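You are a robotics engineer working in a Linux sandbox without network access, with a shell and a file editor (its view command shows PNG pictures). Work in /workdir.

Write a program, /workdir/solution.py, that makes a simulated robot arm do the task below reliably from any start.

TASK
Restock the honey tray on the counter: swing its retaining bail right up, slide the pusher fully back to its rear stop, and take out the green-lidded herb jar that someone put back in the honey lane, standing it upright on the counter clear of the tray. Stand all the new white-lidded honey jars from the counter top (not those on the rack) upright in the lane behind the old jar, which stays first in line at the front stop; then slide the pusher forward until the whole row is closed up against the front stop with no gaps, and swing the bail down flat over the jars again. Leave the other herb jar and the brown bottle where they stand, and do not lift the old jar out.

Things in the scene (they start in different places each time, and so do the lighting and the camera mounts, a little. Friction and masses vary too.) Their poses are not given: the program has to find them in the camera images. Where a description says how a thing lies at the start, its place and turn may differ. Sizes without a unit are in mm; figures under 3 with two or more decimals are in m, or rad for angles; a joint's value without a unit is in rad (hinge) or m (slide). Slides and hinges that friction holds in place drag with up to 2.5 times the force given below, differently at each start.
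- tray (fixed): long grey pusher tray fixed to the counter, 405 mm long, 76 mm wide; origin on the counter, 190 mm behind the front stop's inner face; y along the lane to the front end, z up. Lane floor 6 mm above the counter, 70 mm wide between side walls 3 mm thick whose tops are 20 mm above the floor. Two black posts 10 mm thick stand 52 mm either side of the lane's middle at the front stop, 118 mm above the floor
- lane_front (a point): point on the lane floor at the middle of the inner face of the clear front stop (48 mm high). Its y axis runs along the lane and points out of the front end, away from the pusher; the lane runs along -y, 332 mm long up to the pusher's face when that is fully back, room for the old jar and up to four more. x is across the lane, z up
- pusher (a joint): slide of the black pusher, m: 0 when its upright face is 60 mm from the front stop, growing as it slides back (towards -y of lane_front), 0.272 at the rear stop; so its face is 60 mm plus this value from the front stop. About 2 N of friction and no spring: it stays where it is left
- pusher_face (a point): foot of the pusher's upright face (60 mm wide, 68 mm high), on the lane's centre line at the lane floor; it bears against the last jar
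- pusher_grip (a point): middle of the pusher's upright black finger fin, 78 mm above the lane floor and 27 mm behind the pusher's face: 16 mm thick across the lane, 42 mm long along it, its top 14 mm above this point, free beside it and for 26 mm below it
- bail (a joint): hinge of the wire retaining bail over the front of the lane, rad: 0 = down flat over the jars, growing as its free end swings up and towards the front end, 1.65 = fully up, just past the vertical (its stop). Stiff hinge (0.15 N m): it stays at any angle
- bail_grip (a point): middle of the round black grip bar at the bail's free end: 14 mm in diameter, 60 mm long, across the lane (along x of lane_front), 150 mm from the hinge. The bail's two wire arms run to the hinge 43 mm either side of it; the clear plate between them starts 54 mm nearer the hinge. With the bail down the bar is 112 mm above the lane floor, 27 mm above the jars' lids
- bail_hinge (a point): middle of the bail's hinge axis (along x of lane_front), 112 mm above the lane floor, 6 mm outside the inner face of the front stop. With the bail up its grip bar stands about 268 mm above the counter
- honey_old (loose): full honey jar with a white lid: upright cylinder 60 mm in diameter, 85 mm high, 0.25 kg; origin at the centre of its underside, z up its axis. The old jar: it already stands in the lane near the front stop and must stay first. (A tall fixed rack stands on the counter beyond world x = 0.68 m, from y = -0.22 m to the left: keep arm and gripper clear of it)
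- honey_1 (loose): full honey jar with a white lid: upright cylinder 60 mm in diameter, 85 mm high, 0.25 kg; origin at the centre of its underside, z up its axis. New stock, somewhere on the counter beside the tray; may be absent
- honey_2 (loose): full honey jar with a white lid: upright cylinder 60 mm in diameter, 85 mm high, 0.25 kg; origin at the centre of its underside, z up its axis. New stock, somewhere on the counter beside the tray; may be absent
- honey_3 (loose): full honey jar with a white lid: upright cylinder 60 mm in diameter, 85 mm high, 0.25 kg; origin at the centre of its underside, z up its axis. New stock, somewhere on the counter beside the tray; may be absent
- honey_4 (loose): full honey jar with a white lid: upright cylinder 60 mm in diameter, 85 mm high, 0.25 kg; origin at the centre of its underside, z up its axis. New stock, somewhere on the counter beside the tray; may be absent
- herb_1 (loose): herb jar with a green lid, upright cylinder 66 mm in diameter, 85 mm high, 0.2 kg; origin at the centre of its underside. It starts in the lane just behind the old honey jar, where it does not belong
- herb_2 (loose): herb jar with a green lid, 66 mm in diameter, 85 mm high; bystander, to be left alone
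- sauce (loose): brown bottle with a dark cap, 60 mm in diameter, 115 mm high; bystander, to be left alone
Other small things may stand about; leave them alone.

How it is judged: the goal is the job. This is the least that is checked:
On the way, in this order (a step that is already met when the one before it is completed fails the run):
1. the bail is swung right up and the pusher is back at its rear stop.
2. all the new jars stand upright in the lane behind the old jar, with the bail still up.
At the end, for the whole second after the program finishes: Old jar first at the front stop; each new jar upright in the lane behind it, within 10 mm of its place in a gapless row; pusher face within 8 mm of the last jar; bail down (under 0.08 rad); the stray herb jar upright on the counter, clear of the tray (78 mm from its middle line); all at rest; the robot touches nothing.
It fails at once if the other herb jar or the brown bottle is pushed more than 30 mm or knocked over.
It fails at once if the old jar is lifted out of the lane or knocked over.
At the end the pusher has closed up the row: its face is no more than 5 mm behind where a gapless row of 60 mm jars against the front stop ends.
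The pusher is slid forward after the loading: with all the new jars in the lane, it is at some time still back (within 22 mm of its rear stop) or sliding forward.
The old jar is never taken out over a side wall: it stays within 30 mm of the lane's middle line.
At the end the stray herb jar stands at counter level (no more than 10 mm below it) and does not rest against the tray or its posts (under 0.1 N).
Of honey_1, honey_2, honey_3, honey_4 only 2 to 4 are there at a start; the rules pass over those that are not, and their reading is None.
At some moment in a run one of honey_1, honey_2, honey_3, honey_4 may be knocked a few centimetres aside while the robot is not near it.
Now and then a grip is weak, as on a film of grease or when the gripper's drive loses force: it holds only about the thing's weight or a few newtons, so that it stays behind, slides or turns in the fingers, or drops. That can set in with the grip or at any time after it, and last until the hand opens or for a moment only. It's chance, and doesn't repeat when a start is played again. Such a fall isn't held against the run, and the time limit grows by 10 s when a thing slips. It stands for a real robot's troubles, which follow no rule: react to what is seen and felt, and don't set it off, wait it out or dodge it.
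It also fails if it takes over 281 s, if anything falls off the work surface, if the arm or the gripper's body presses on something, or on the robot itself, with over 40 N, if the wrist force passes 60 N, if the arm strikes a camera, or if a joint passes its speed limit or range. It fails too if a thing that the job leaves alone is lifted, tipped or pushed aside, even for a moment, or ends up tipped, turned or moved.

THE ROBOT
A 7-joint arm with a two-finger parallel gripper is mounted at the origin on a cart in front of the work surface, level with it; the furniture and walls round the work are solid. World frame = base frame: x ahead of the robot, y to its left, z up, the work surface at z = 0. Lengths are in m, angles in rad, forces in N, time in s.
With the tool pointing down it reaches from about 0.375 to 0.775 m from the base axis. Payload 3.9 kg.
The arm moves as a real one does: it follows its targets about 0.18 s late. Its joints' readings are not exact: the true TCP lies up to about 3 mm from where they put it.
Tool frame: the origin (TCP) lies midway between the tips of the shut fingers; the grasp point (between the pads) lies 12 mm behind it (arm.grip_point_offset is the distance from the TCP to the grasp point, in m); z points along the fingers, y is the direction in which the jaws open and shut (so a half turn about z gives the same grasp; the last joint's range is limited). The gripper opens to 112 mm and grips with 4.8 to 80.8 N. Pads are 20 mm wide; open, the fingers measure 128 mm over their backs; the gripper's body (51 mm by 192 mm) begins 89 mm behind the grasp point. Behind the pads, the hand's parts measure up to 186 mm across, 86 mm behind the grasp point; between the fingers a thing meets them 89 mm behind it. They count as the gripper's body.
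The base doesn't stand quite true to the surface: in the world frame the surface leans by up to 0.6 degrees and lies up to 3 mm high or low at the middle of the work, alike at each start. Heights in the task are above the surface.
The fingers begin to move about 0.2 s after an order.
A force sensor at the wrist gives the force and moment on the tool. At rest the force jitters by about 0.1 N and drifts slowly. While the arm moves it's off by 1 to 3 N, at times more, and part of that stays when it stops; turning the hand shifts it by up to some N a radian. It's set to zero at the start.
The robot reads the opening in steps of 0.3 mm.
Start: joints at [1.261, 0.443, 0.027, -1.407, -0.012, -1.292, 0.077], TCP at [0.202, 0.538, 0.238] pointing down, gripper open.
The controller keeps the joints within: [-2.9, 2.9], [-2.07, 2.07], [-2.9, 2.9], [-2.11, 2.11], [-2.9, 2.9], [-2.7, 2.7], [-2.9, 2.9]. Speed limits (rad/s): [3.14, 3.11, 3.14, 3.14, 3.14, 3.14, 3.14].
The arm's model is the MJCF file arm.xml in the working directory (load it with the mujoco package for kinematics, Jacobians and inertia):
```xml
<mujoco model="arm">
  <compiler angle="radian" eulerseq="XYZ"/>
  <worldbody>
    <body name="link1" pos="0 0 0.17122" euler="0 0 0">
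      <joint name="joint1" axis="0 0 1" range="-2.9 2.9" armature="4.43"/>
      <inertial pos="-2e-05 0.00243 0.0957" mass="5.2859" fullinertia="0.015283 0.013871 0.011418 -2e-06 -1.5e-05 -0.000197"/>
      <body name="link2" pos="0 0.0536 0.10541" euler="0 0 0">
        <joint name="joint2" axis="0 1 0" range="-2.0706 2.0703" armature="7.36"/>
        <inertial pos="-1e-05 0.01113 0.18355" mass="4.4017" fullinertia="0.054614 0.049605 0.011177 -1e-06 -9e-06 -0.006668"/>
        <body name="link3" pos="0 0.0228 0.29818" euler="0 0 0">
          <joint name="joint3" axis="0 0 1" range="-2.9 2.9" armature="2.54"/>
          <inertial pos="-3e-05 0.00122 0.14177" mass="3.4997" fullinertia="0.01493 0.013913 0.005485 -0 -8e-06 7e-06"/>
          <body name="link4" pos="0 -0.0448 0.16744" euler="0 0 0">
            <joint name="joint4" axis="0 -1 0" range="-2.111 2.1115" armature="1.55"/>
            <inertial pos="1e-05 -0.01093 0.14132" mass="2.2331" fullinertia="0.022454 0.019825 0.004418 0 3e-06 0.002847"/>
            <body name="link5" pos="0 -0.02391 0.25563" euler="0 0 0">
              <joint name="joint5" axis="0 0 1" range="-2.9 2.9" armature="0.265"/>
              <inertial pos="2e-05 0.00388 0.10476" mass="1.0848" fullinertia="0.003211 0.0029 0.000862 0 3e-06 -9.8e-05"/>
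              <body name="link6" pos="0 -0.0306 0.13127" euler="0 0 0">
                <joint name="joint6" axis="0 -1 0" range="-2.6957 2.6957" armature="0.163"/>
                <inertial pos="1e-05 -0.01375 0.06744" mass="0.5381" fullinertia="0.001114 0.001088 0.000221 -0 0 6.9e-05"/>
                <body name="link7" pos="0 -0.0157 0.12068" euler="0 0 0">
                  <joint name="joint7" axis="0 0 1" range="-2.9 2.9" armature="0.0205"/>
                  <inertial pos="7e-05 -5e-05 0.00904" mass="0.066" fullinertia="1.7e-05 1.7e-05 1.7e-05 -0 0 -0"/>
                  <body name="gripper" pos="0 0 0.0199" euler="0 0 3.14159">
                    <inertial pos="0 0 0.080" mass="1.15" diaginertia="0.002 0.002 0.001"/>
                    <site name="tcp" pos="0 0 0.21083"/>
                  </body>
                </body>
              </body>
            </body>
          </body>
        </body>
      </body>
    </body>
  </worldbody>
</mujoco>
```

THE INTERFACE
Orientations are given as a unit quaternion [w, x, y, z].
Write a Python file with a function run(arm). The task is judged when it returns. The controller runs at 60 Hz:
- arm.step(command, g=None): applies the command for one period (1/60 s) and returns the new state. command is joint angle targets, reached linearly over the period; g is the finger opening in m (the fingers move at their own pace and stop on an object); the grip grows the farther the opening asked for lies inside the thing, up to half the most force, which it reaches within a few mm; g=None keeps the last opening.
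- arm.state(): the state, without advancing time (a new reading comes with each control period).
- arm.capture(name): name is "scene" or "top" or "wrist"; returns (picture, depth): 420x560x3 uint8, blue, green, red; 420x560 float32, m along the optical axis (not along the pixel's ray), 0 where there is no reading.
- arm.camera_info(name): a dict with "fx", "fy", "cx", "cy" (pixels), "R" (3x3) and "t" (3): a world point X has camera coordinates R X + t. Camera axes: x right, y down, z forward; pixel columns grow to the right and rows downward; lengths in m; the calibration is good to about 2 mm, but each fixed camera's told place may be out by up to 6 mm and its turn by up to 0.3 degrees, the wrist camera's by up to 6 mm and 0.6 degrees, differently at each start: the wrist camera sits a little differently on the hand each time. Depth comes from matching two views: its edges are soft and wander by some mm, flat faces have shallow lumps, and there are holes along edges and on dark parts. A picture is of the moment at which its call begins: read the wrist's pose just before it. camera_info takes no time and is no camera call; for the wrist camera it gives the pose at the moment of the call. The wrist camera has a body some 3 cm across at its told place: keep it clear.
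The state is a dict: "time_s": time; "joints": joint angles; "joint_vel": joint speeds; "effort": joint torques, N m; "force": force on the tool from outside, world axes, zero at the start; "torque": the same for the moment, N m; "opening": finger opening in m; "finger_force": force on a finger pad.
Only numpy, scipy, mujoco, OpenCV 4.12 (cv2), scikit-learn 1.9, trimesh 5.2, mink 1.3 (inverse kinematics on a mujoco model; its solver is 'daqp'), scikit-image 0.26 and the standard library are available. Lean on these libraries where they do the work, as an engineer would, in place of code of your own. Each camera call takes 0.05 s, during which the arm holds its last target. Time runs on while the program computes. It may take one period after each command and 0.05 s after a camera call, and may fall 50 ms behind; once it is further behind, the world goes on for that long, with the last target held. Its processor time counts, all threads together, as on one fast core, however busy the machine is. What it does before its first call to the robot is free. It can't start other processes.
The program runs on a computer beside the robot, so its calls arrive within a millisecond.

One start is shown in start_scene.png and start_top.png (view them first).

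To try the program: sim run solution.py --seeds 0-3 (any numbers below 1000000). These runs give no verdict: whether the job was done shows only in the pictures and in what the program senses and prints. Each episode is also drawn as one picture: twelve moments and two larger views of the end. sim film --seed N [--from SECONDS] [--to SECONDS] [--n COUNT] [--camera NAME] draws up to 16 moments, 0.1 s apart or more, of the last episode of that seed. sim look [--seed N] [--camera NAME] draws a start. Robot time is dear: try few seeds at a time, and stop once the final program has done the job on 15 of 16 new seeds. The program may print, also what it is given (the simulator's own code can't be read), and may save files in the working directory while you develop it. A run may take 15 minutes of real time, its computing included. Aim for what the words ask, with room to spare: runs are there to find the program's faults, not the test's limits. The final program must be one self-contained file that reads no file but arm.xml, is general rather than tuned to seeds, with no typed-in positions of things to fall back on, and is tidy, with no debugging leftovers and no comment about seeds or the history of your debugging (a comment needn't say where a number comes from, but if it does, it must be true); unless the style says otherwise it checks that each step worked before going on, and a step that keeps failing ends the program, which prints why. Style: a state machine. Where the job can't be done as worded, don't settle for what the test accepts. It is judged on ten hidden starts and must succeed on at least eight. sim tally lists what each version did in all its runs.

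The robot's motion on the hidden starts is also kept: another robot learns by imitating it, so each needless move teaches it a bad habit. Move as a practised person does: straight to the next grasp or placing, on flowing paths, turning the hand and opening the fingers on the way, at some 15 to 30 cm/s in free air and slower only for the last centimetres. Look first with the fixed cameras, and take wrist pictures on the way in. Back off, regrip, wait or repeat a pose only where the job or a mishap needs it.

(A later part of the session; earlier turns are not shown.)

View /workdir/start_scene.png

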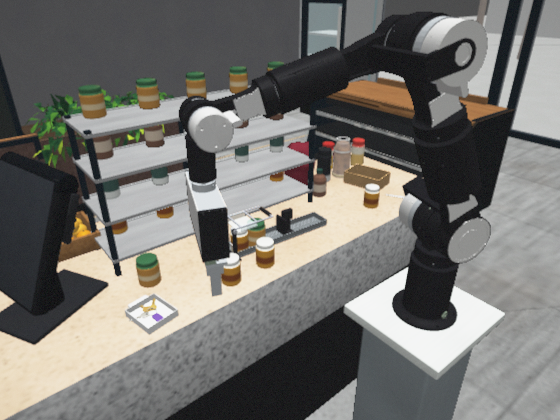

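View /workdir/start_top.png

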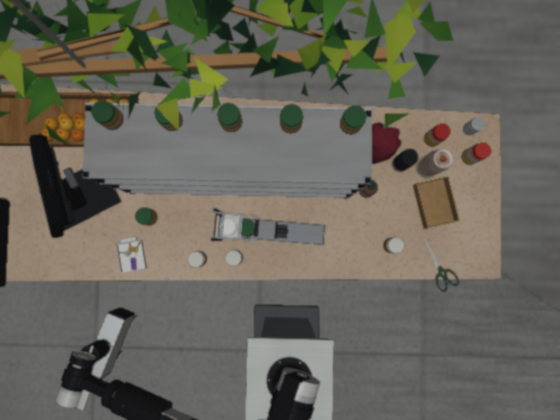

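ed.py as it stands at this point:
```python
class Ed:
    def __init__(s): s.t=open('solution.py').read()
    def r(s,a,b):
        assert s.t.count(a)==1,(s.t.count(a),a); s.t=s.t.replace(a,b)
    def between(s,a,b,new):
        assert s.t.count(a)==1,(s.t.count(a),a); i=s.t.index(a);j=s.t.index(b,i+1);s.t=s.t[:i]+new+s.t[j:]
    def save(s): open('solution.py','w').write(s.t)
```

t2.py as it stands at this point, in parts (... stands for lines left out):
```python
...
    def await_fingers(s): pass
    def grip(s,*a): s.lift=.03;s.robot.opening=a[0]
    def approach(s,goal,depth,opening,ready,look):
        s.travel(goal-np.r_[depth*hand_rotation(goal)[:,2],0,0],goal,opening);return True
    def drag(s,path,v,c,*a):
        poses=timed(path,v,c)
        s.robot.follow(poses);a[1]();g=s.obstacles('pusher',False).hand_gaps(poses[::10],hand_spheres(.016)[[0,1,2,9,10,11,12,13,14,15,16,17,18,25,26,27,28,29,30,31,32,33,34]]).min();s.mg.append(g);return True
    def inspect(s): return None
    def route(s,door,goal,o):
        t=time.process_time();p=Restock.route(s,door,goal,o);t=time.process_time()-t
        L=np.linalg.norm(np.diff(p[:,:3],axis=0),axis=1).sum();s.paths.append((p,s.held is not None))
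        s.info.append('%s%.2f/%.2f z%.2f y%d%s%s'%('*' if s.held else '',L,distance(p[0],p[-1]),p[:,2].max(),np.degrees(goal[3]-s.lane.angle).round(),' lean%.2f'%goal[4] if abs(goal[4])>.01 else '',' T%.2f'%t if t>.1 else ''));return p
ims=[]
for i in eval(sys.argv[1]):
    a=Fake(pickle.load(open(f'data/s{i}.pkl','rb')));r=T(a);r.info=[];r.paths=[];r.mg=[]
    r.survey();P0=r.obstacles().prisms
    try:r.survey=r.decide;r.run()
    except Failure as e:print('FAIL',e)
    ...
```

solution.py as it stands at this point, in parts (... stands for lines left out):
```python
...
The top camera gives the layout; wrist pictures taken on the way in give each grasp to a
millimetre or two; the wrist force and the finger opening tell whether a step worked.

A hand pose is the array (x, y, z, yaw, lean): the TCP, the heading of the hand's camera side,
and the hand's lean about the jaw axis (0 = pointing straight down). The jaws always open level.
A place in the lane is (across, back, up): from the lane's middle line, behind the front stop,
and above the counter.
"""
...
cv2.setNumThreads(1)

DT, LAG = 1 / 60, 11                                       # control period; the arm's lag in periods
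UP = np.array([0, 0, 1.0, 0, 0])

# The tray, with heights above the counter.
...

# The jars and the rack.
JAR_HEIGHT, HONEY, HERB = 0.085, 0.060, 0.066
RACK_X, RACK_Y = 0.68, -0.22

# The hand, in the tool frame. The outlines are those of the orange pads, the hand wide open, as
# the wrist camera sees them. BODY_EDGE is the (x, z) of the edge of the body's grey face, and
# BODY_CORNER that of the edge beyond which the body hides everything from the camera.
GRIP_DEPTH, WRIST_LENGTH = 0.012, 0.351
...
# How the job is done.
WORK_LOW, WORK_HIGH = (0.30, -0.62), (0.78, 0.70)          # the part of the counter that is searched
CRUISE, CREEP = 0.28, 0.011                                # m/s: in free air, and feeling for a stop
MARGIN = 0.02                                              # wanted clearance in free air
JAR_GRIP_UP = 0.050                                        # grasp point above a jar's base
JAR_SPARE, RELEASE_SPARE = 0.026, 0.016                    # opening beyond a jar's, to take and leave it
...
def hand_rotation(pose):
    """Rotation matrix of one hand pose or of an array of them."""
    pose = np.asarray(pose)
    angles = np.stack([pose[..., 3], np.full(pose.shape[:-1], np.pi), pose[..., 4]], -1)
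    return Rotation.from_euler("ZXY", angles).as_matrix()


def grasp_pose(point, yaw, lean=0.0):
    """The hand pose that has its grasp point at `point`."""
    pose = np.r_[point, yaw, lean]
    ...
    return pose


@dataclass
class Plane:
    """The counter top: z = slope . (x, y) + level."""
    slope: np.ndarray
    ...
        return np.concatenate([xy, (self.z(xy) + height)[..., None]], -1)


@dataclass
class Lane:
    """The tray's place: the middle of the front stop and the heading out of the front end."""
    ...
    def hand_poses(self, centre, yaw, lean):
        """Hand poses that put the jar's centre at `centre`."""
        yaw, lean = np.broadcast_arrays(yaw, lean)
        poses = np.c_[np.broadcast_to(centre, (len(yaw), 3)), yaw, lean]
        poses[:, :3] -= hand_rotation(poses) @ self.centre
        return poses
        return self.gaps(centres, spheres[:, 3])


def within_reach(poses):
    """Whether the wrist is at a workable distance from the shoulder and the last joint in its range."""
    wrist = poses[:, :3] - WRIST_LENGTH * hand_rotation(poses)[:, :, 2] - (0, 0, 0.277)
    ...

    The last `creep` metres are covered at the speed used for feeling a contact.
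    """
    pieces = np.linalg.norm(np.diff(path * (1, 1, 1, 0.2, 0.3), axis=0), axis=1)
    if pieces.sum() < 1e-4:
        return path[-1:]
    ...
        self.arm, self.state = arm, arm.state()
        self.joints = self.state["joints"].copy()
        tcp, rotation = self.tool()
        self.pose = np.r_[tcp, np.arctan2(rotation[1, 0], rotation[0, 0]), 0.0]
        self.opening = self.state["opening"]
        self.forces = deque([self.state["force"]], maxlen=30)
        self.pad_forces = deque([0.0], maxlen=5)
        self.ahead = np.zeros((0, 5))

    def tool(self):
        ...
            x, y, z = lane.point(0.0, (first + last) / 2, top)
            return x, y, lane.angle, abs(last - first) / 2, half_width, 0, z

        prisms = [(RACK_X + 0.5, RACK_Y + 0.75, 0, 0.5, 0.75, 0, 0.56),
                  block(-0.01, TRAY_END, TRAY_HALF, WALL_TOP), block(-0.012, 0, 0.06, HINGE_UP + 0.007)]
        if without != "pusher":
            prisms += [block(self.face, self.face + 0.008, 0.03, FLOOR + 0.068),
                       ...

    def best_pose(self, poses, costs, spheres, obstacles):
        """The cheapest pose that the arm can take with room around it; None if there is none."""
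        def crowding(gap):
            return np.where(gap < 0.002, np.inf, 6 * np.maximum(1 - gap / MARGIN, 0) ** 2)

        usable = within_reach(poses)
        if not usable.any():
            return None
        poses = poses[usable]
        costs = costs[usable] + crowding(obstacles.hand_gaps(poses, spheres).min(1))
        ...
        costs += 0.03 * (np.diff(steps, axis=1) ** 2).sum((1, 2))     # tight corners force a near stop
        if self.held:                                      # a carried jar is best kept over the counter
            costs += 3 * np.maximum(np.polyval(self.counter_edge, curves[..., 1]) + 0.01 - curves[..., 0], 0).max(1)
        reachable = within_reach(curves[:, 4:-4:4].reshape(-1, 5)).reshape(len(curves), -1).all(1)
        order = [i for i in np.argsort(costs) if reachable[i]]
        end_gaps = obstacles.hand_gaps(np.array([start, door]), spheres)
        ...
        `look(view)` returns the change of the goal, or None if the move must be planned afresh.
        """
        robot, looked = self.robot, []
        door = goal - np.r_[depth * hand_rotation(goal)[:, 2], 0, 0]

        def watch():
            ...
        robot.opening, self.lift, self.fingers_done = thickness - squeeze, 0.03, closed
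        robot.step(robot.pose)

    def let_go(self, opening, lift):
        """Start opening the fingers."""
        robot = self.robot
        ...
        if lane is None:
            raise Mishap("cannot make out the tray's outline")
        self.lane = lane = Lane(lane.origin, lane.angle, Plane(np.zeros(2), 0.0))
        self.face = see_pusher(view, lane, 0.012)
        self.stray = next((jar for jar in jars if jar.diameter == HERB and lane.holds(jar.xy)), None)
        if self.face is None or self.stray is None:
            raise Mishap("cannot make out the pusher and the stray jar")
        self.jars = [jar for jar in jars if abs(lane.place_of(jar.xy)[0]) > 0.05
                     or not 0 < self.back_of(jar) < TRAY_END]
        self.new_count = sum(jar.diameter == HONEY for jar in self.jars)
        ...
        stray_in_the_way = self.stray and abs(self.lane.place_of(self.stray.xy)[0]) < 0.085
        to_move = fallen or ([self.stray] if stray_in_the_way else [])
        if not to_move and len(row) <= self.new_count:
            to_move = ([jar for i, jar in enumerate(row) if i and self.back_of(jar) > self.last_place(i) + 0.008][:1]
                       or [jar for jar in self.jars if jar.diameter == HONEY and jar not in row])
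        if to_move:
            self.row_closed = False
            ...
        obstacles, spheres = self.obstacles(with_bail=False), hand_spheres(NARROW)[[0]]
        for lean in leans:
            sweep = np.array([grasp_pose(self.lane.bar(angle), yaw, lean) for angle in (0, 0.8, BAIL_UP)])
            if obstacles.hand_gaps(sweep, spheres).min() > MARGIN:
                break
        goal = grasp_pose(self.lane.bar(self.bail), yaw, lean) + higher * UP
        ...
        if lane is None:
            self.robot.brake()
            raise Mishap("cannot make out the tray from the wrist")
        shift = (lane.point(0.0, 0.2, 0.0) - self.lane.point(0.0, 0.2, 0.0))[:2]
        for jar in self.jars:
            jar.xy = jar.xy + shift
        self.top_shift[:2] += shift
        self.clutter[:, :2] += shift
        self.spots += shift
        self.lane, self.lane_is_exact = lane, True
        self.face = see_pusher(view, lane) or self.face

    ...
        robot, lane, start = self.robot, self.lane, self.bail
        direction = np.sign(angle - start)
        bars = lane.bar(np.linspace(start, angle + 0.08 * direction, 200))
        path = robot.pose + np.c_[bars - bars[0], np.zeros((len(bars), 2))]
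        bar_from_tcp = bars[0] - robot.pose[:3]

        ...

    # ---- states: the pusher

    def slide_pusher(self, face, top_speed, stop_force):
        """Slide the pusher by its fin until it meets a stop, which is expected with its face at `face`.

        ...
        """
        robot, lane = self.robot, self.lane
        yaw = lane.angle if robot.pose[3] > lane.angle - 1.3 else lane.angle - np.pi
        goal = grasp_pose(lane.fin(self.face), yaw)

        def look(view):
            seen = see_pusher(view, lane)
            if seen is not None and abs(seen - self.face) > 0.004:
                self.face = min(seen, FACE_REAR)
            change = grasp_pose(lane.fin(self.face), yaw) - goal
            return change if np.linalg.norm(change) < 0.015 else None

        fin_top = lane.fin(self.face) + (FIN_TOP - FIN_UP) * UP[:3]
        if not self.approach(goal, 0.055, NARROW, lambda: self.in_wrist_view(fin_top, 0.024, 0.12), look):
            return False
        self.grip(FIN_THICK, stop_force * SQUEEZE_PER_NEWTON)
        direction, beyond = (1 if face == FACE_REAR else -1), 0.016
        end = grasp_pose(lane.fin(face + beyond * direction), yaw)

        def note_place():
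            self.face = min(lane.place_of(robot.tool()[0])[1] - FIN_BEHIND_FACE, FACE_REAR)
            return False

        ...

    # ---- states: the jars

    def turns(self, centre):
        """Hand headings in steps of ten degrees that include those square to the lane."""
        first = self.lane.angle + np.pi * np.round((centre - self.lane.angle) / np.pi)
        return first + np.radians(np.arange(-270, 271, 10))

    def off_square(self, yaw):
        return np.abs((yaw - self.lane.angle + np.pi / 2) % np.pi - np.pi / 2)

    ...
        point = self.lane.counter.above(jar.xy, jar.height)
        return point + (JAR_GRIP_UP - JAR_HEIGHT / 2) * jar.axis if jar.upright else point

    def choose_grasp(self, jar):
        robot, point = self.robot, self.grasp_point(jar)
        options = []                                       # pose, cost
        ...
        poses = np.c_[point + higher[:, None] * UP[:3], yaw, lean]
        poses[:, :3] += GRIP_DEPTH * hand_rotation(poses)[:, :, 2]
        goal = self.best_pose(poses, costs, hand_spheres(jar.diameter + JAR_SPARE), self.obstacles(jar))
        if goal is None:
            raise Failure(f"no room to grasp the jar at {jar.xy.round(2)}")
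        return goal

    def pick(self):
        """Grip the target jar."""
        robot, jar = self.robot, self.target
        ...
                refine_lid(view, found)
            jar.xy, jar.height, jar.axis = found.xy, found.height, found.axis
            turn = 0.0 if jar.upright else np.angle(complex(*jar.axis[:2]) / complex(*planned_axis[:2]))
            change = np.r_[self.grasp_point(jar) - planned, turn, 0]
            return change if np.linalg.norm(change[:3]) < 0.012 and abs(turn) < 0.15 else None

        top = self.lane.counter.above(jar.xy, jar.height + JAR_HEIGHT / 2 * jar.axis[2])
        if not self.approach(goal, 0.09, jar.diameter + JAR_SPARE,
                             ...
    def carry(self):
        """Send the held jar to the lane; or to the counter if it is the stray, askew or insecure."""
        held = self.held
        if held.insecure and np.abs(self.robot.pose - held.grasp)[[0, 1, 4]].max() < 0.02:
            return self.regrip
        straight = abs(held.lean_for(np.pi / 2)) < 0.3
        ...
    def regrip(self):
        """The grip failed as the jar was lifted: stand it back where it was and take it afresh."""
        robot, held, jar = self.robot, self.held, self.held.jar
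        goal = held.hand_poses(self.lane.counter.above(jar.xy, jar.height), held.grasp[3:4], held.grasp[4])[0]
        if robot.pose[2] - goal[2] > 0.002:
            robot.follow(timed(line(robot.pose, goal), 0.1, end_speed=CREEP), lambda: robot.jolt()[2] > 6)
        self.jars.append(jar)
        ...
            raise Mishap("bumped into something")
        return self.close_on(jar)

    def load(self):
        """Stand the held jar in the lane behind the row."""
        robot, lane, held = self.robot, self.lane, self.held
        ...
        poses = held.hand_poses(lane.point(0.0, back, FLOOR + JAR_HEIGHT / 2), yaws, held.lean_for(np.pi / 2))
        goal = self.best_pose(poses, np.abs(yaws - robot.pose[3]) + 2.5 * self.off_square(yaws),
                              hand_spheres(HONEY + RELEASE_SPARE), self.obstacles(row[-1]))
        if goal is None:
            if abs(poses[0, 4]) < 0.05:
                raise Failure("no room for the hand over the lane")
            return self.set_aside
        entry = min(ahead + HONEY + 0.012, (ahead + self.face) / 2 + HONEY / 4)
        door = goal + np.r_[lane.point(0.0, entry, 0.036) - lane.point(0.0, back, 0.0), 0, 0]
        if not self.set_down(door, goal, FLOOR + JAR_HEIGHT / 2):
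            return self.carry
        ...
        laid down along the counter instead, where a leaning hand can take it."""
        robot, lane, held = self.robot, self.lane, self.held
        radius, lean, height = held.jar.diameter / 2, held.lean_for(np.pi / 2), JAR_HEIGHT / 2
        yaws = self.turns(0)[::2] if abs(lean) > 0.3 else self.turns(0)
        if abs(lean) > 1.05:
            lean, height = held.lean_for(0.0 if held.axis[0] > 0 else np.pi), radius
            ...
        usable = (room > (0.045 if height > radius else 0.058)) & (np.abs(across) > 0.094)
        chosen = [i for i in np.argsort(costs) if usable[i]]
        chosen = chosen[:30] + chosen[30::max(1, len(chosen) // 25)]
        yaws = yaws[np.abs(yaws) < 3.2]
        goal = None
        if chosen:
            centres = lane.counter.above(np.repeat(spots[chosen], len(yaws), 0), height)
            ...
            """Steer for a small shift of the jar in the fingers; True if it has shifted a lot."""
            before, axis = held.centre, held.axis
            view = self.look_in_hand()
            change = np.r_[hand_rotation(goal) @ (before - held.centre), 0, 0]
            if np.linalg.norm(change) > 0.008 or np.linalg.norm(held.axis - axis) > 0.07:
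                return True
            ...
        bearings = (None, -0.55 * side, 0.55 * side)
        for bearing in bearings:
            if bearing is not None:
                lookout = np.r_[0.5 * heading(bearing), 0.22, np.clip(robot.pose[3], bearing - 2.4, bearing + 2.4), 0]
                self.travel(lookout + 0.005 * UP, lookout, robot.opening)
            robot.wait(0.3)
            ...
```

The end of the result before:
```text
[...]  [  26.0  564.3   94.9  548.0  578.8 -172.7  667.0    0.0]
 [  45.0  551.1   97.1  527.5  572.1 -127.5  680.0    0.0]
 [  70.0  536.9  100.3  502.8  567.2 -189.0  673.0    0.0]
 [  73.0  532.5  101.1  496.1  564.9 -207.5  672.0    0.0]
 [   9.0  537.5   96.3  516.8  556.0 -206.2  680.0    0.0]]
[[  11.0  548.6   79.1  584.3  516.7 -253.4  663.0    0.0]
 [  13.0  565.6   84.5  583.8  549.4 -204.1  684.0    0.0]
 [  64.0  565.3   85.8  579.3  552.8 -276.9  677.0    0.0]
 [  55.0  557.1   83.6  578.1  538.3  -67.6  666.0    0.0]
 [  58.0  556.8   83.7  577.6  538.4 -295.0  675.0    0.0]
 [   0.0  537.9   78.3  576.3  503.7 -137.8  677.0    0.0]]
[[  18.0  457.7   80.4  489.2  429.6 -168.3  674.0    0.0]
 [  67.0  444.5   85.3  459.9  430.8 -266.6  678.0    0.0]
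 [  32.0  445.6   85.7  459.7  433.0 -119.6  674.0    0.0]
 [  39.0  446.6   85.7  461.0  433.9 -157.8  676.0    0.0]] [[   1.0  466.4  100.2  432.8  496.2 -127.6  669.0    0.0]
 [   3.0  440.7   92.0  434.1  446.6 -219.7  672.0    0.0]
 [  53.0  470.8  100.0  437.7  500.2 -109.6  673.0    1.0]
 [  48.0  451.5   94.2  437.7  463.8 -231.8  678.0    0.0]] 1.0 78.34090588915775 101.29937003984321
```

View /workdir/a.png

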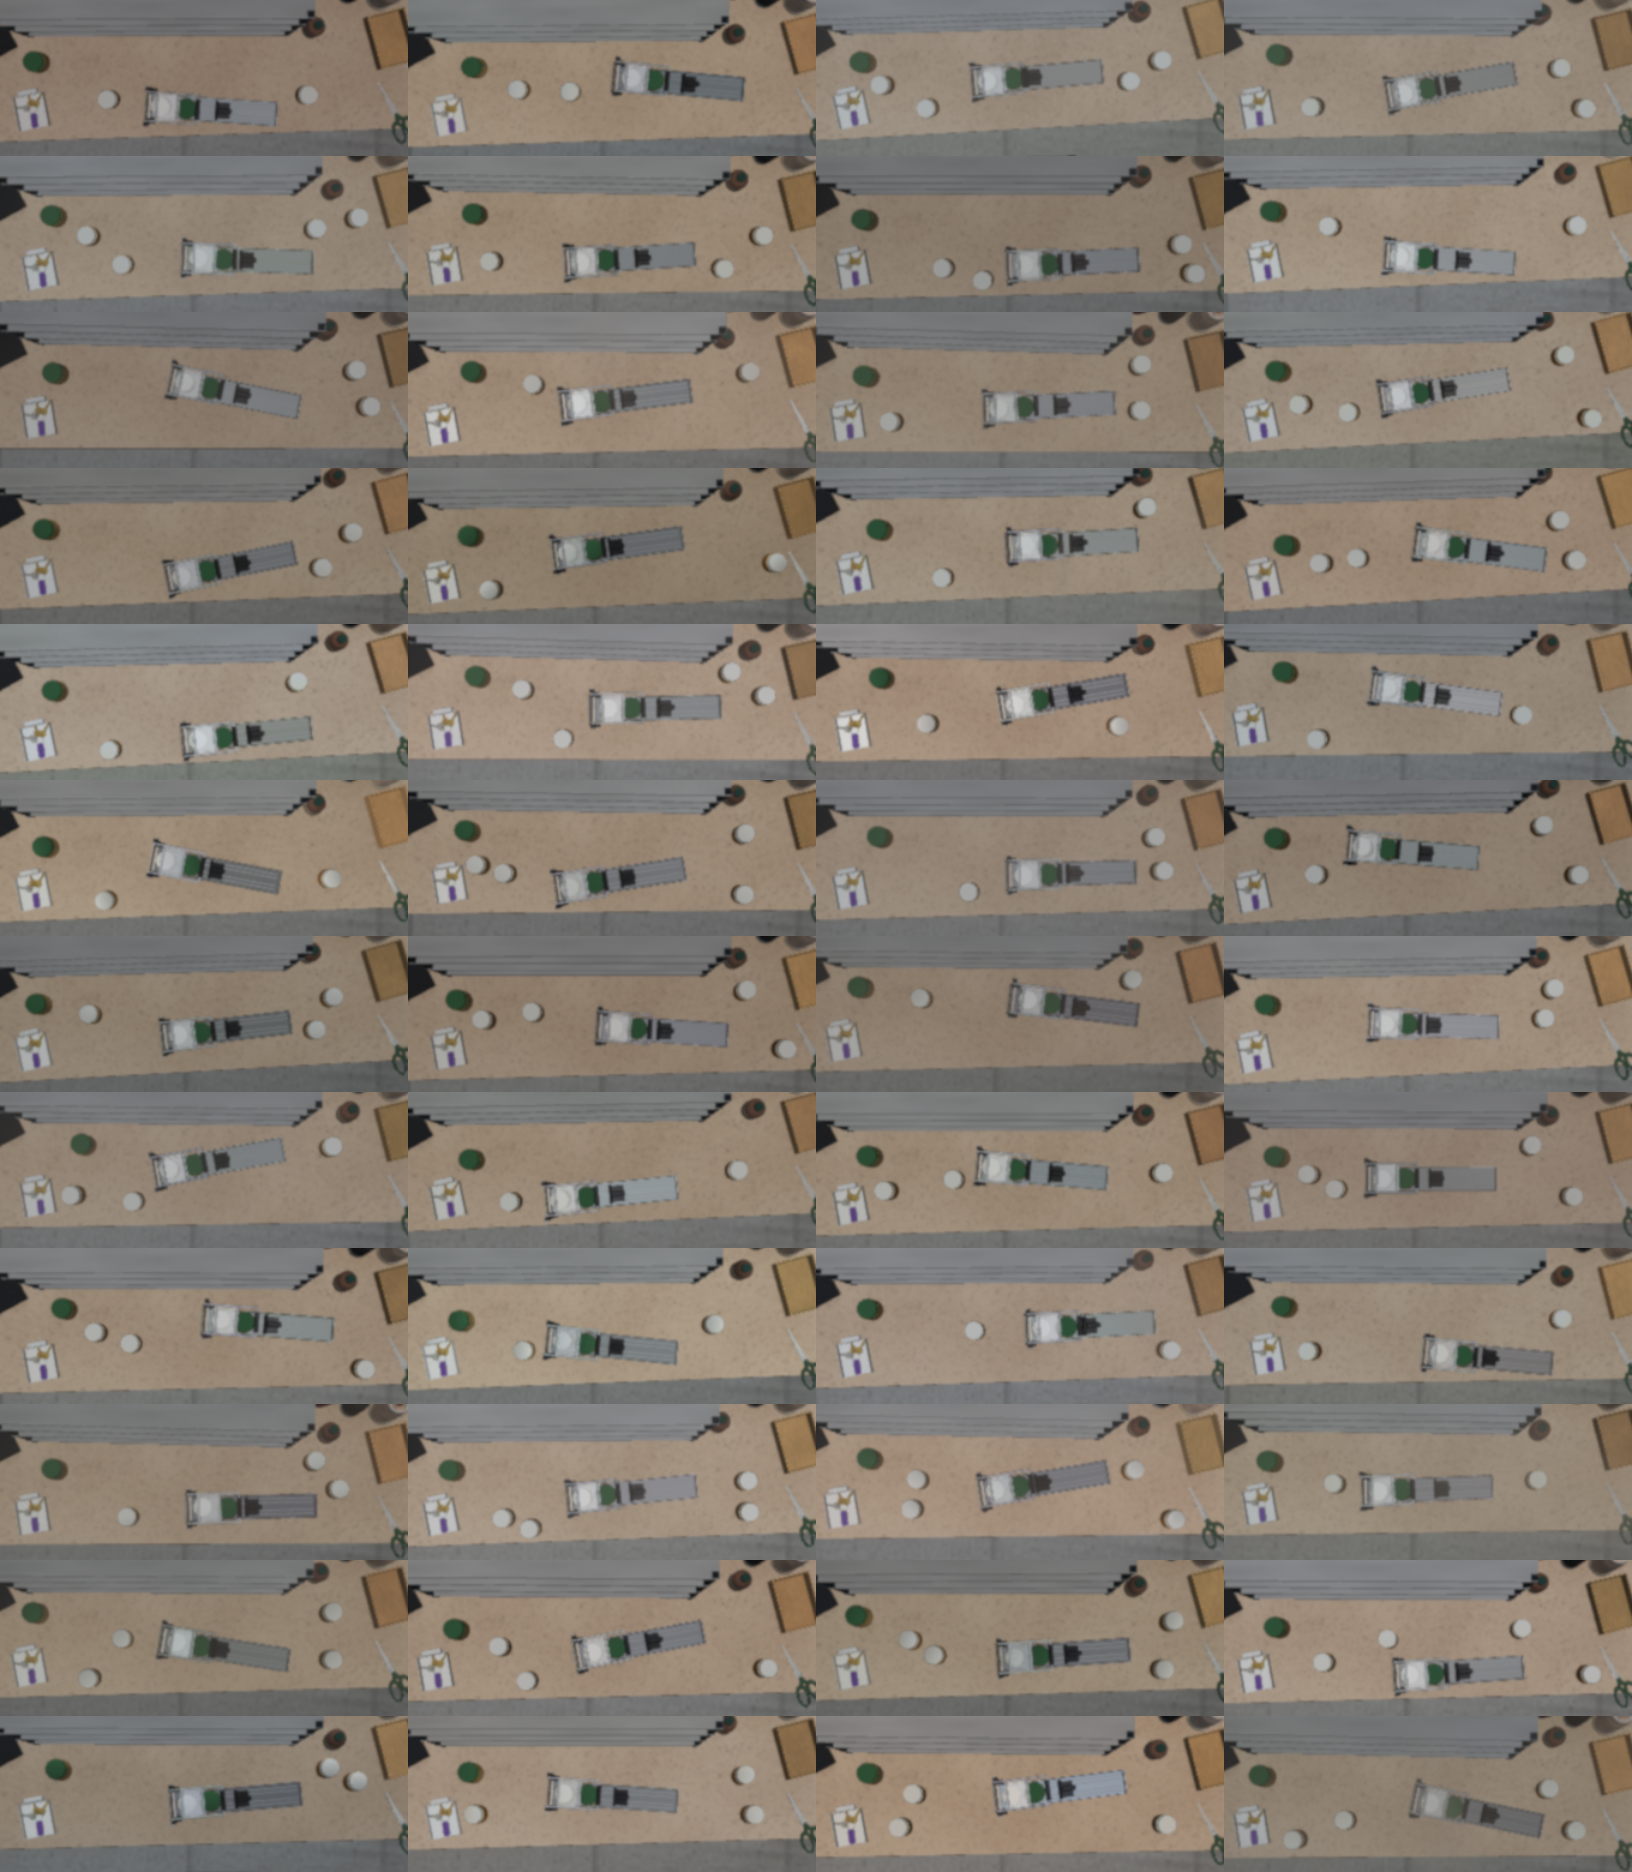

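```bash
cd /workdir; python3 - <<'E'
from ed import Ed
e=Ed()
e.between("A hand pose is the array","A place in the lane",'''A hand pose is the array (x, y, z, yaw, lean, roll): the TCP, the heading of the hand's camera side,
its lean about the jaw axis and its roll about that heading (both 0 when it points straight down).
''')
e.r("UP = np.array([0, 0, 1.0, 0, 0])","UP = np.array([0, 0, 1.0, 0, 0, 0])")
e.r("RACK_X, RACK_Y = 0.68, -0.22\n","RACK_X, RACK_Y = 0.673, -0.22                              # the shelves jut a little beyond the posts\n")
e.r("np.full(pose.shape[:-1], np.pi), pose[..., 4]]","np.pi + pose[..., 5], pose[..., 4]]")
e.between("def grasp_pose(","@dataclass\nclass Plane",'''def shift(offset):
    """A change of pose that only moves the hand."""
    return np.r_[offset, 0, 0, 0]


def grasp_pose(point, yaw, lean=0.0):
    """The hand pose that has its grasp point at `point`."""
    pose = np.r_[point, yaw, lean, 0]
    return pose + shift(GRIP_DEPTH * hand_rotation(pose)[:, 2])


''')
e.r("(len(yaw), 3)), yaw, lean]","(len(yaw), 3)), yaw, lean, 0 * yaw]")
e.r("(1, 1, 1, 0.2, 0.3)","(1, 1, 1, 0.2, 0.3, 0.3)")
e.r("rotation[0, 0]), 0.0]","rotation[0, 0]), 0, 0]")
e.r("np.zeros((0, 5))","np.zeros((0, 6))")
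e.r(".reshape(-1, 5))",".reshape(-1, 6))")
e.r("np.r_[depth * hand_rotation(goal)[:, 2], 0, 0]","shift(depth * hand_rotation(goal)[:, 2])")
e.r("np.zeros((len(bars), 2))","np.zeros_like(bars)")
e.r("np.r_[lane.point(0.0, entry, 0.036) - lane.point(0.0, back, 0.0), 0, 0]","shift(lane.point(0.0, entry, 0.036) - lane.point(0.0, back, 0.0))")
e.r("np.r_[hand_rotation(goal) @ (before - held.centre), 0, 0]","shift(hand_rotation(goal) @ (before - held.centre))")
e.r("bearing + 2.4), 0]","bearing + 2.4), 0, 0]")
e.r("[[0, 1, 4]].max()","[[0, 1, 4, 5]].max()")
e.r('''        goal = held.hand_poses(self.lane.counter.above(jar.xy, jar.height), held.grasp[3:4], held.grasp[4])[0]
''','''        goal = np.r_[self.lane.counter.above(jar.xy, jar.height) - hand_rotation(held.grasp) @ held.centre,
                     held.grasp[3:]]
''')
e.between("        shift = (lane.point(0.0, 0.2","        self.lane, self.lane_is_exact",'''        offset = (lane.point(0.0, 0.2, 0.0) - self.lane.point(0.0, 0.2, 0.0))[:2]
        for jar in self.jars:
            jar.xy = jar.xy + offset
        self.top_shift[:2] += offset
        self.clutter[:, :2] += offset
        self.spots += offset
        self.counter_edge[1] += offset[0]
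''')
# crowding as a module function
e.r('''        def crowding(gap):
            return np.where(gap < 0.002, np.inf, 6 * np.maximum(1 - gap / MARGIN, 0) ** 2)

''','')
e.r("def within_reach(",'''def crowding(gap):
    """The cost, in radians of needless turning, of having only this much clearance."""
    return np.where(gap < LEAST_GAP, np.inf, 6 * np.maximum(1 - gap / MARGIN, 0) ** 2)


def within_reach(''')
e.r("MARGIN = 0.02                                              # wanted clearance in free air","MARGIN, LEAST_GAP = 0.02, 0.004                            # wanted clearance, and the least accepted")
e.r("if obstacles.hand_gaps(sweep, spheres).min() > MARGIN:","if obstacles.hand_gaps(sweep, spheres).min() > 1.4 * MARGIN:")
# pusher with roll
e.r("    def slide_pusher(self,",'''    def fin_grasp(self, face, yaw, roll):
        """The hand pose on the fin, and the opening there. A rolled hand holds the fin between one
        fingertip and, on the other pad, the fin's top edge."""
        if roll == 0:
            return grasp_pose(self.lane.fin(face), yaw), FIN_THICK
        depth, cos, sin = 0.022, np.cos(roll), np.sin(roll)
        width = FIN_THICK * cos + depth * sin
        tcp = self.lane.point((width * cos - FIN_THICK) / 2, face + FIN_BEHIND_FACE, FIN_TOP - depth + width * sin / 2)
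        return np.r_[tcp, yaw, 0, roll * np.sign(np.cos(yaw - self.lane.angle)) * -1], width

    def roll_for_stroke(self, faces, yaw):
        """The least roll away from the rack that keeps the gripper's body clear of it along the lane."""
        rack = Obstacles([RACK], self.lane.counter)
        for roll in (0, 0.12, 0.2, 0.28, 0.36, 0.44):
            poses = np.array([self.fin_grasp(face, yaw, roll)[0] for face in np.linspace(*faces, 12)])
            if rack.hand_gaps(poses, hand_spheres(NARROW)).min() > 0.009:
                return roll
        raise Failure("the pusher is too close to the rack")

    def slide_pusher(self,''')
e.r('''        goal = grasp_pose(lane.fin(self.face), yaw)

''','''        direction, beyond = (1 if face == FACE_REAR else -1), 0.016
        roll = self.roll_for_stroke((self.face, face + beyond * direction), yaw)
        goal, width = self.fin_grasp(self.face, yaw, roll)

''')
e.r("change = grasp_pose(lane.fin(self.face), yaw) - goal","change = self.fin_grasp(self.face, yaw, roll)[0] - goal")
e.r('''        self.grip(FIN_THICK, stop_force * SQUEEZE_PER_NEWTON)
        direction, beyond = (1 if face == FACE_REAR else -1), 0.016
        end = grasp_pose(lane.fin(face + beyond * direction), yaw)
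''','''        if roll:
            self.grip_by_feel(width, stop_force)
        else:
            self.grip(width, stop_force * SQUEEZE_PER_NEWTON)
        end, _ = self.fin_grasp(face + beyond * direction, yaw, roll)
''')
e.r("    def let_go(self,",'''    def grip_by_feel(self, thickness, force):
        """Close on something of roughly known thickness until the pads press with about this force."""
        robot = self.robot
        self.grip(thickness, -0.001)

        def closed():
            robot.wait(1.0, lambda: robot.state["opening"] < thickness + 0.004)
            while robot.state["finger_force"] < 3 and robot.opening > thickness - 0.006:
                robot.opening -= 0.003 * DT
                robot.step(robot.pose)
            robot.wait(0.25)
            if not robot.holding():
                raise Mishap("the fingers did not close on it")
            robot.opening += (robot.state["finger_force"] - force) * SQUEEZE_PER_NEWTON

        self.fingers_done = closed

    def let_go(self,''')
e.r("prisms = [(RACK_X + 0.5, RACK_Y + 0.75, 0, 0.5, 0.75, 0, 0.56),\n                  block","prisms = [RACK, block")
e.r("\n# The hand, in the tool frame.","RACK = (RACK_X + 0.5, RACK_Y + 0.75, 0, 0.5, 0.75, 0, 0.56)  # as a prism; see Obstacles\n\n# The hand, in the tool frame.")
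# grasp choice
e.between("    def choose_grasp(","    def pick(self)",'''    def upright_grasps(self, jar):
        """Grasps (yaw, lean, roll, higher) from above with their costs, which include the placing to come."""
        yaws, options = self.turns(), []
        for lean in (0, 0.25, -0.25):
            if jar is self.stray:
                onward = self.off_square(yaws)
            else:
                axis = hand_rotation([0, 0, 0, 0, lean, 0])[2]
                poses, costs = self.lane_poses(Held(jar, -0.02 * np.array([0, 0, 1]), axis, None))
                costs = costs + crowding(self.obstacles(self.loaded()[-1]).hand_gaps(
                    poses, hand_spheres(HONEY + RELEASE_SPARE)).min(1)) + 99 * ~within_reach(poses)
                onward = np.minimum((np.abs(yaws[:, None] - poses[:, 3]) + costs).min(1), 99)
            costs = np.abs(yaws - self.robot.pose[3]) + onward + 8 * abs(lean)
            options += [(yaw, lean, 0, 0, cost) for yaw, cost in zip(yaws, costs)]
        return np.array(options)

    def fallen_grasps(self, jar):
        """Grasps across a fallen jar. Best, the wrist leans towards the lid, so that a quarter turn
        of the hand stands the jar up; else the jar is taken from above, to be laid down anew."""
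        lid, slope = np.arctan2(jar.axis[1], jar.axis[0]), np.arcsin(jar.axis[2])
        leans = ((0.8 - slope, 0), (0.6 - slope, 1), (0.0, 8), (0.3, 9), (-0.3, 10))
        options = []
        for half_turns, (lean, cost), roll, higher in itertools.product(
                range(-2, 3), leans, (0, 0.3, -0.3), (0, 0.005, 0.01)):
            yaw = lid + half_turns * np.pi
            options.append((yaw, lean if half_turns % 2 else -lean, roll, higher,
                            cost + 8 * abs(roll) + 300 * higher + 0.3 * abs(yaw - self.robot.pose[3])))
        return np.array(options)

    def choose_grasp(self, jar):
        yaw, lean, roll, higher, costs = (self.upright_grasps(jar) if jar.upright else self.fallen_grasps(jar)).T
        poses = np.c_[np.tile(self.grasp_point(jar), (len(yaw), 1)), yaw, lean, roll]
        poses[:, :3] += (GRIP_DEPTH - higher[:, None]) * hand_rotation(poses)[:, :, 2]
        goal = self.best_pose(poses, costs, hand_spheres(jar.diameter + JAR_SPARE), self.obstacles(jar))
        if goal is None:
            raise Failure(f"no room to grasp the jar at {jar.xy.round(2)}")
        return goal

''')
e.between("    def turns(self, centre):","    def off_square",'''    def turns(self):
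        """Hand headings in steps of ten degrees that include those square to the lane."""
        yaws = self.lane.angle + np.radians(np.arange(-360, 361, 10))
        return yaws[np.abs(yaws) < 3.5]

''')
e.r('''            change = np.r_[self.grasp_point(jar) - planned, turn, 0]
            return change if np.linalg.norm(change[:3]) < 0.012 and abs(turn) < 0.15 else None
''','''            change = np.r_[self.grasp_point(jar) - planned, turn, 0, 0]
            before, after = self.obstacles(jar).hand_gaps(np.array([goal, goal + change]),
                                                          hand_spheres(jar.diameter + JAR_SPARE)).min(1)
            small = np.linalg.norm(change[:3]) < 0.012 and abs(turn) < 0.15 and jar.upright == (planned_axis[2] > 0.95)
            return change if small and after > min(before - 0.001, 1.5 * LEAST_GAP) else None
''')
e.between("    def load(self):","        if goal is None:\n            if abs(poses",'''    def loaded(self):
        """The row, less any jar that stands too far back to leave room for the rest."""
        return [jar for i, jar in enumerate(self.row()) if i == 0 or self.back_of(jar) < self.last_place(i) + 0.008]

    def next_place(self):
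        row = self.loaded()
        return min(self.back_of(row[-1]) + HONEY + 0.005, self.last_place(len(row)))

    def lane_poses(self, held):
        """Hand poses that stand a held jar in the row's next place, and their costs."""
        yaws = self.turns()
        yaws = yaws[self.off_square(yaws) < 0.9]
        centre = self.lane.point(0.0, self.next_place(), FLOOR + JAR_HEIGHT / 2)
        return held.hand_poses(centre, yaws, held.lean_for(np.pi / 2)), 2.5 * self.off_square(yaws)

    def load(self):
        """Stand the held jar in the lane behind the row."""
        robot, lane, row, back = self.robot, self.lane, self.loaded(), self.next_place()
        ahead = self.back_of(row[-1])
        poses, costs = self.lane_poses(self.held)
        goal = self.best_pose(poses, costs + np.abs(poses[:, 3] - robot.pose[3]),
                              hand_spheres(HONEY + RELEASE_SPARE), self.obstacles(row[-1]))
''')
e.r('''            to_move = ([jar for i, jar in enumerate(row) if i and self.back_of(jar) > self.last_place(i) + 0.008][:1]
''','''            to_move = ([jar for jar in row if jar not in self.loaded()][:1]
''')
e.r("self.turns(0)[::2] if abs(lean) > 0.3 else self.turns(0)","self.turns()[::2] if abs(lean) > 0.3 else self.turns()")
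e.r("        yaws = yaws[np.abs(yaws) < 3.2]\n","")
# survey: the wrist camera finds the pusher in any case
e.r('''        self.face = see_pusher(view, lane, 0.012)
''','')
e.r('''        if self.face is None or self.stray is None:
            raise Mishap("cannot make out the pusher and the stray jar")
''','''        self.face = see_pusher(view, lane, 0.005)
        if self.face is None or self.stray is None:
            raise Mishap("cannot make out the pusher and the stray jar")
''')
e.save()
s=open('t2.py').read().replace("np.r_[depth*hand_rotation(goal)[:,2],0,0]","shift(depth*hand_rotation(goal)[:,2])").replace("    def inspect","    def grip_by_feel(s,*a): s.grip(*a)\n    def inspect").replace("' lean%.2f'%goal[4] if abs(goal[4])>.01 else ''","(' lean%.2f'%goal[4] if abs(goal[4])>.01 else '')+(' roll%.2f'%goal[5] if goal[5] else '')")
s=s.replace("    r.survey();P0","""    (im,dp),z=a.d['top'];R=np.array(z['R']);v=View(im,dp,z,R.T,-R.T@z['t']);g=plan_grid((.64,0),(.70,.4),.001);w=v.sample(v.warm,v.counter.above(g,.06));r.top_shift[0]=.673-np.median(g[np.argmax(w<-.04,0),0,0])
    r.survey();P0""")
s=s.replace("    def route(s,door,goal,o):","    def recover(s): raise Failure('recover')\n    def route(s,door,goal,o):")
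open('t2.py','w').write(s)
E
python3 -c "
from solution import *
for yaw in (np.pi/2,-np.pi/2): print(hand_rotation([0,0,0,yaw,0,.3*np.sign(np.cos(yaw-np.pi/2))*-1])[:,2], hand_rotation([0,0,0,0,.25,0])[2])"
timeout 900 python3 -u t2.py "[50,60,78,26,13,11]" 2>&1| cut -c1-700
```

```text
[ 2.95520207e-01 -5.55111512e-17 -9.55336489e-01] [ 2.47403959e-01  1.22464680e-16 -9.68912422e-01]
[ 2.95520207e-01  5.55111512e-17 -9.55336489e-01] [ 2.47403959e-01  1.22464680e-16 -9.68912422e-01]
50 n 2 t42 v1.1 gap0.010 herb [ 0.45  -0.065] -0.114 0.74/0.66 z0.24 y-90 lean0.10 | 0.44/0.26 z0.32 y-180 roll0.28 | 0.43/0.26 z0.16 y-180 | *0.22/0.13 z0.10 y-180 | 0.34/0.17 z0.15 y-180 | *0.38/0.25 z0.14 y-180 | 0.74/0.35 z0.25 y-180 | *0.74/0.42 z0.20 y-190 | 0.33/0.18 z0.16 y-180 roll0.28 | 0.42/0.21 z0.34 y-90 lean0.10
60 n 3 t51 v1.9 gap0.013 herb [0.45 0.01] -0.115 0.66/0.58 z0.24 y-90 | 0.42/0.23 z0.31 y-180 roll0.36 | 0.43/0.26 z0.16 y-180 | *0.24/0.14 z0.10 y-180 | 0.61/0.28 z0.24 y-190 | *0.62/0.22 z0.24 y-180 | 0.76/0.38 z0.25 y-180 | *0.76/0.45 z0.20 y-180 | 0.63/0.35 z0.16 y-180 | *0.49/0.29 z0.11 y-140 | 0.28/0.11 z0.17 y-180 roll0.36 | 0.47/0.27 z0.34 y-90
78 n 3 t52 v1.1 gap0.017 herb [ 0.45 -0.05] -0.115 0.74/0.66 z0.24 y-90 lean0.10 | 0.42/0.23 z0.31 y-180 roll0.28 | 0.43/0.26 z0.16 y-180 | *0.22/0.12 z0.10 y-180 | 0.49/0.32 z0.15 y-180 | *0.51/0.40 z0.12 y-180 | 0.78/0.37 z0.31 y-180 | *0.81/0.44 z0.26 y-180 | 0.81/0.49 z0.20 y-180 | *0.86/0.56 z0.20 y-140 | 0.28/0.11 z0.17 y-180 roll0.28 | 0.47/0.27 z0.34 y-90 lean0.10
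26 n 2 t42 v0.9 gap0.015 herb [0.45 0.01] -0.113 0.69/0.61 z0.24 y-90 lean0.10 | 0.41/0.23 z0.31 y-180 roll0.20 | 0.43/0.26 z0.16 y-180 | *0.22/0.13 z0.10 y-180 | 0.42/0.24 z0.15 y-180 | *0.44/0.31 z0.14 y-180 | 0.69/0.35 z0.20 y-180 | *0.68/0.42 z0.18 y-180 | 0.32/0.18 z0.15 y-180 roll0.20 | 0.42/0.21 z0.34 y-90 lean0.10
13 n 4 t56 v1.0 gap0.012 herb [ 0.45  -0.035] -0.115 0.72/0.65 z0.24 y-90 lean0.20 | 0.44/0.25 z0.32 y-180 | 0.40/0.26 z0.16 y-210 lean-0.25 | *0.25/0.14 z0.11 y-200 lean-0.25 | 0.49/0.23 z0.21 y-150 | *0.52/0.18 z0.24 y-220 | 0.52/0.34 z0.15 y-250 lean-0.25 | *0.49/0.28 z0.17 y-200 lean-0.25 | 0.57/0.40 z0.15 y-200 | *0.49/0.33 z0.16 y-180 | 0.75/0.48 z0.16 y-180 | *0.77/0.55 z0.16 y-180 T0.13 | 0.20/0.07 z0.14 y-180 | 0.53/0.33 z0.34 y-90 lean0.20
11 n 3 t48 v0.9 gap0.022 herb [0.45 0.01] -0.115 0.75/0.68 z0.24 y-90 lean0.20 | 0.42/0.20 z0.31 y-180 | 0.42/0.26 z0.16 y-170 | *0.24/0.12 z0.10 y-170 | 0.52/0.30 z0.15 y-170 | *0.61/0.34 z0.16 y-170 | 0.49/0.29 z0.15 y-220 lean-0.25 | *0.42/0.24 z0.16 y-180 lean-0.25 | 0.46/0.28 z0.15 y-180 | *0.40/0.22 z0.13 y-180 | 0.25/0.11 z0.14 y-180 | 0.47/0.27 z0.34 y-90 lean0.20
```

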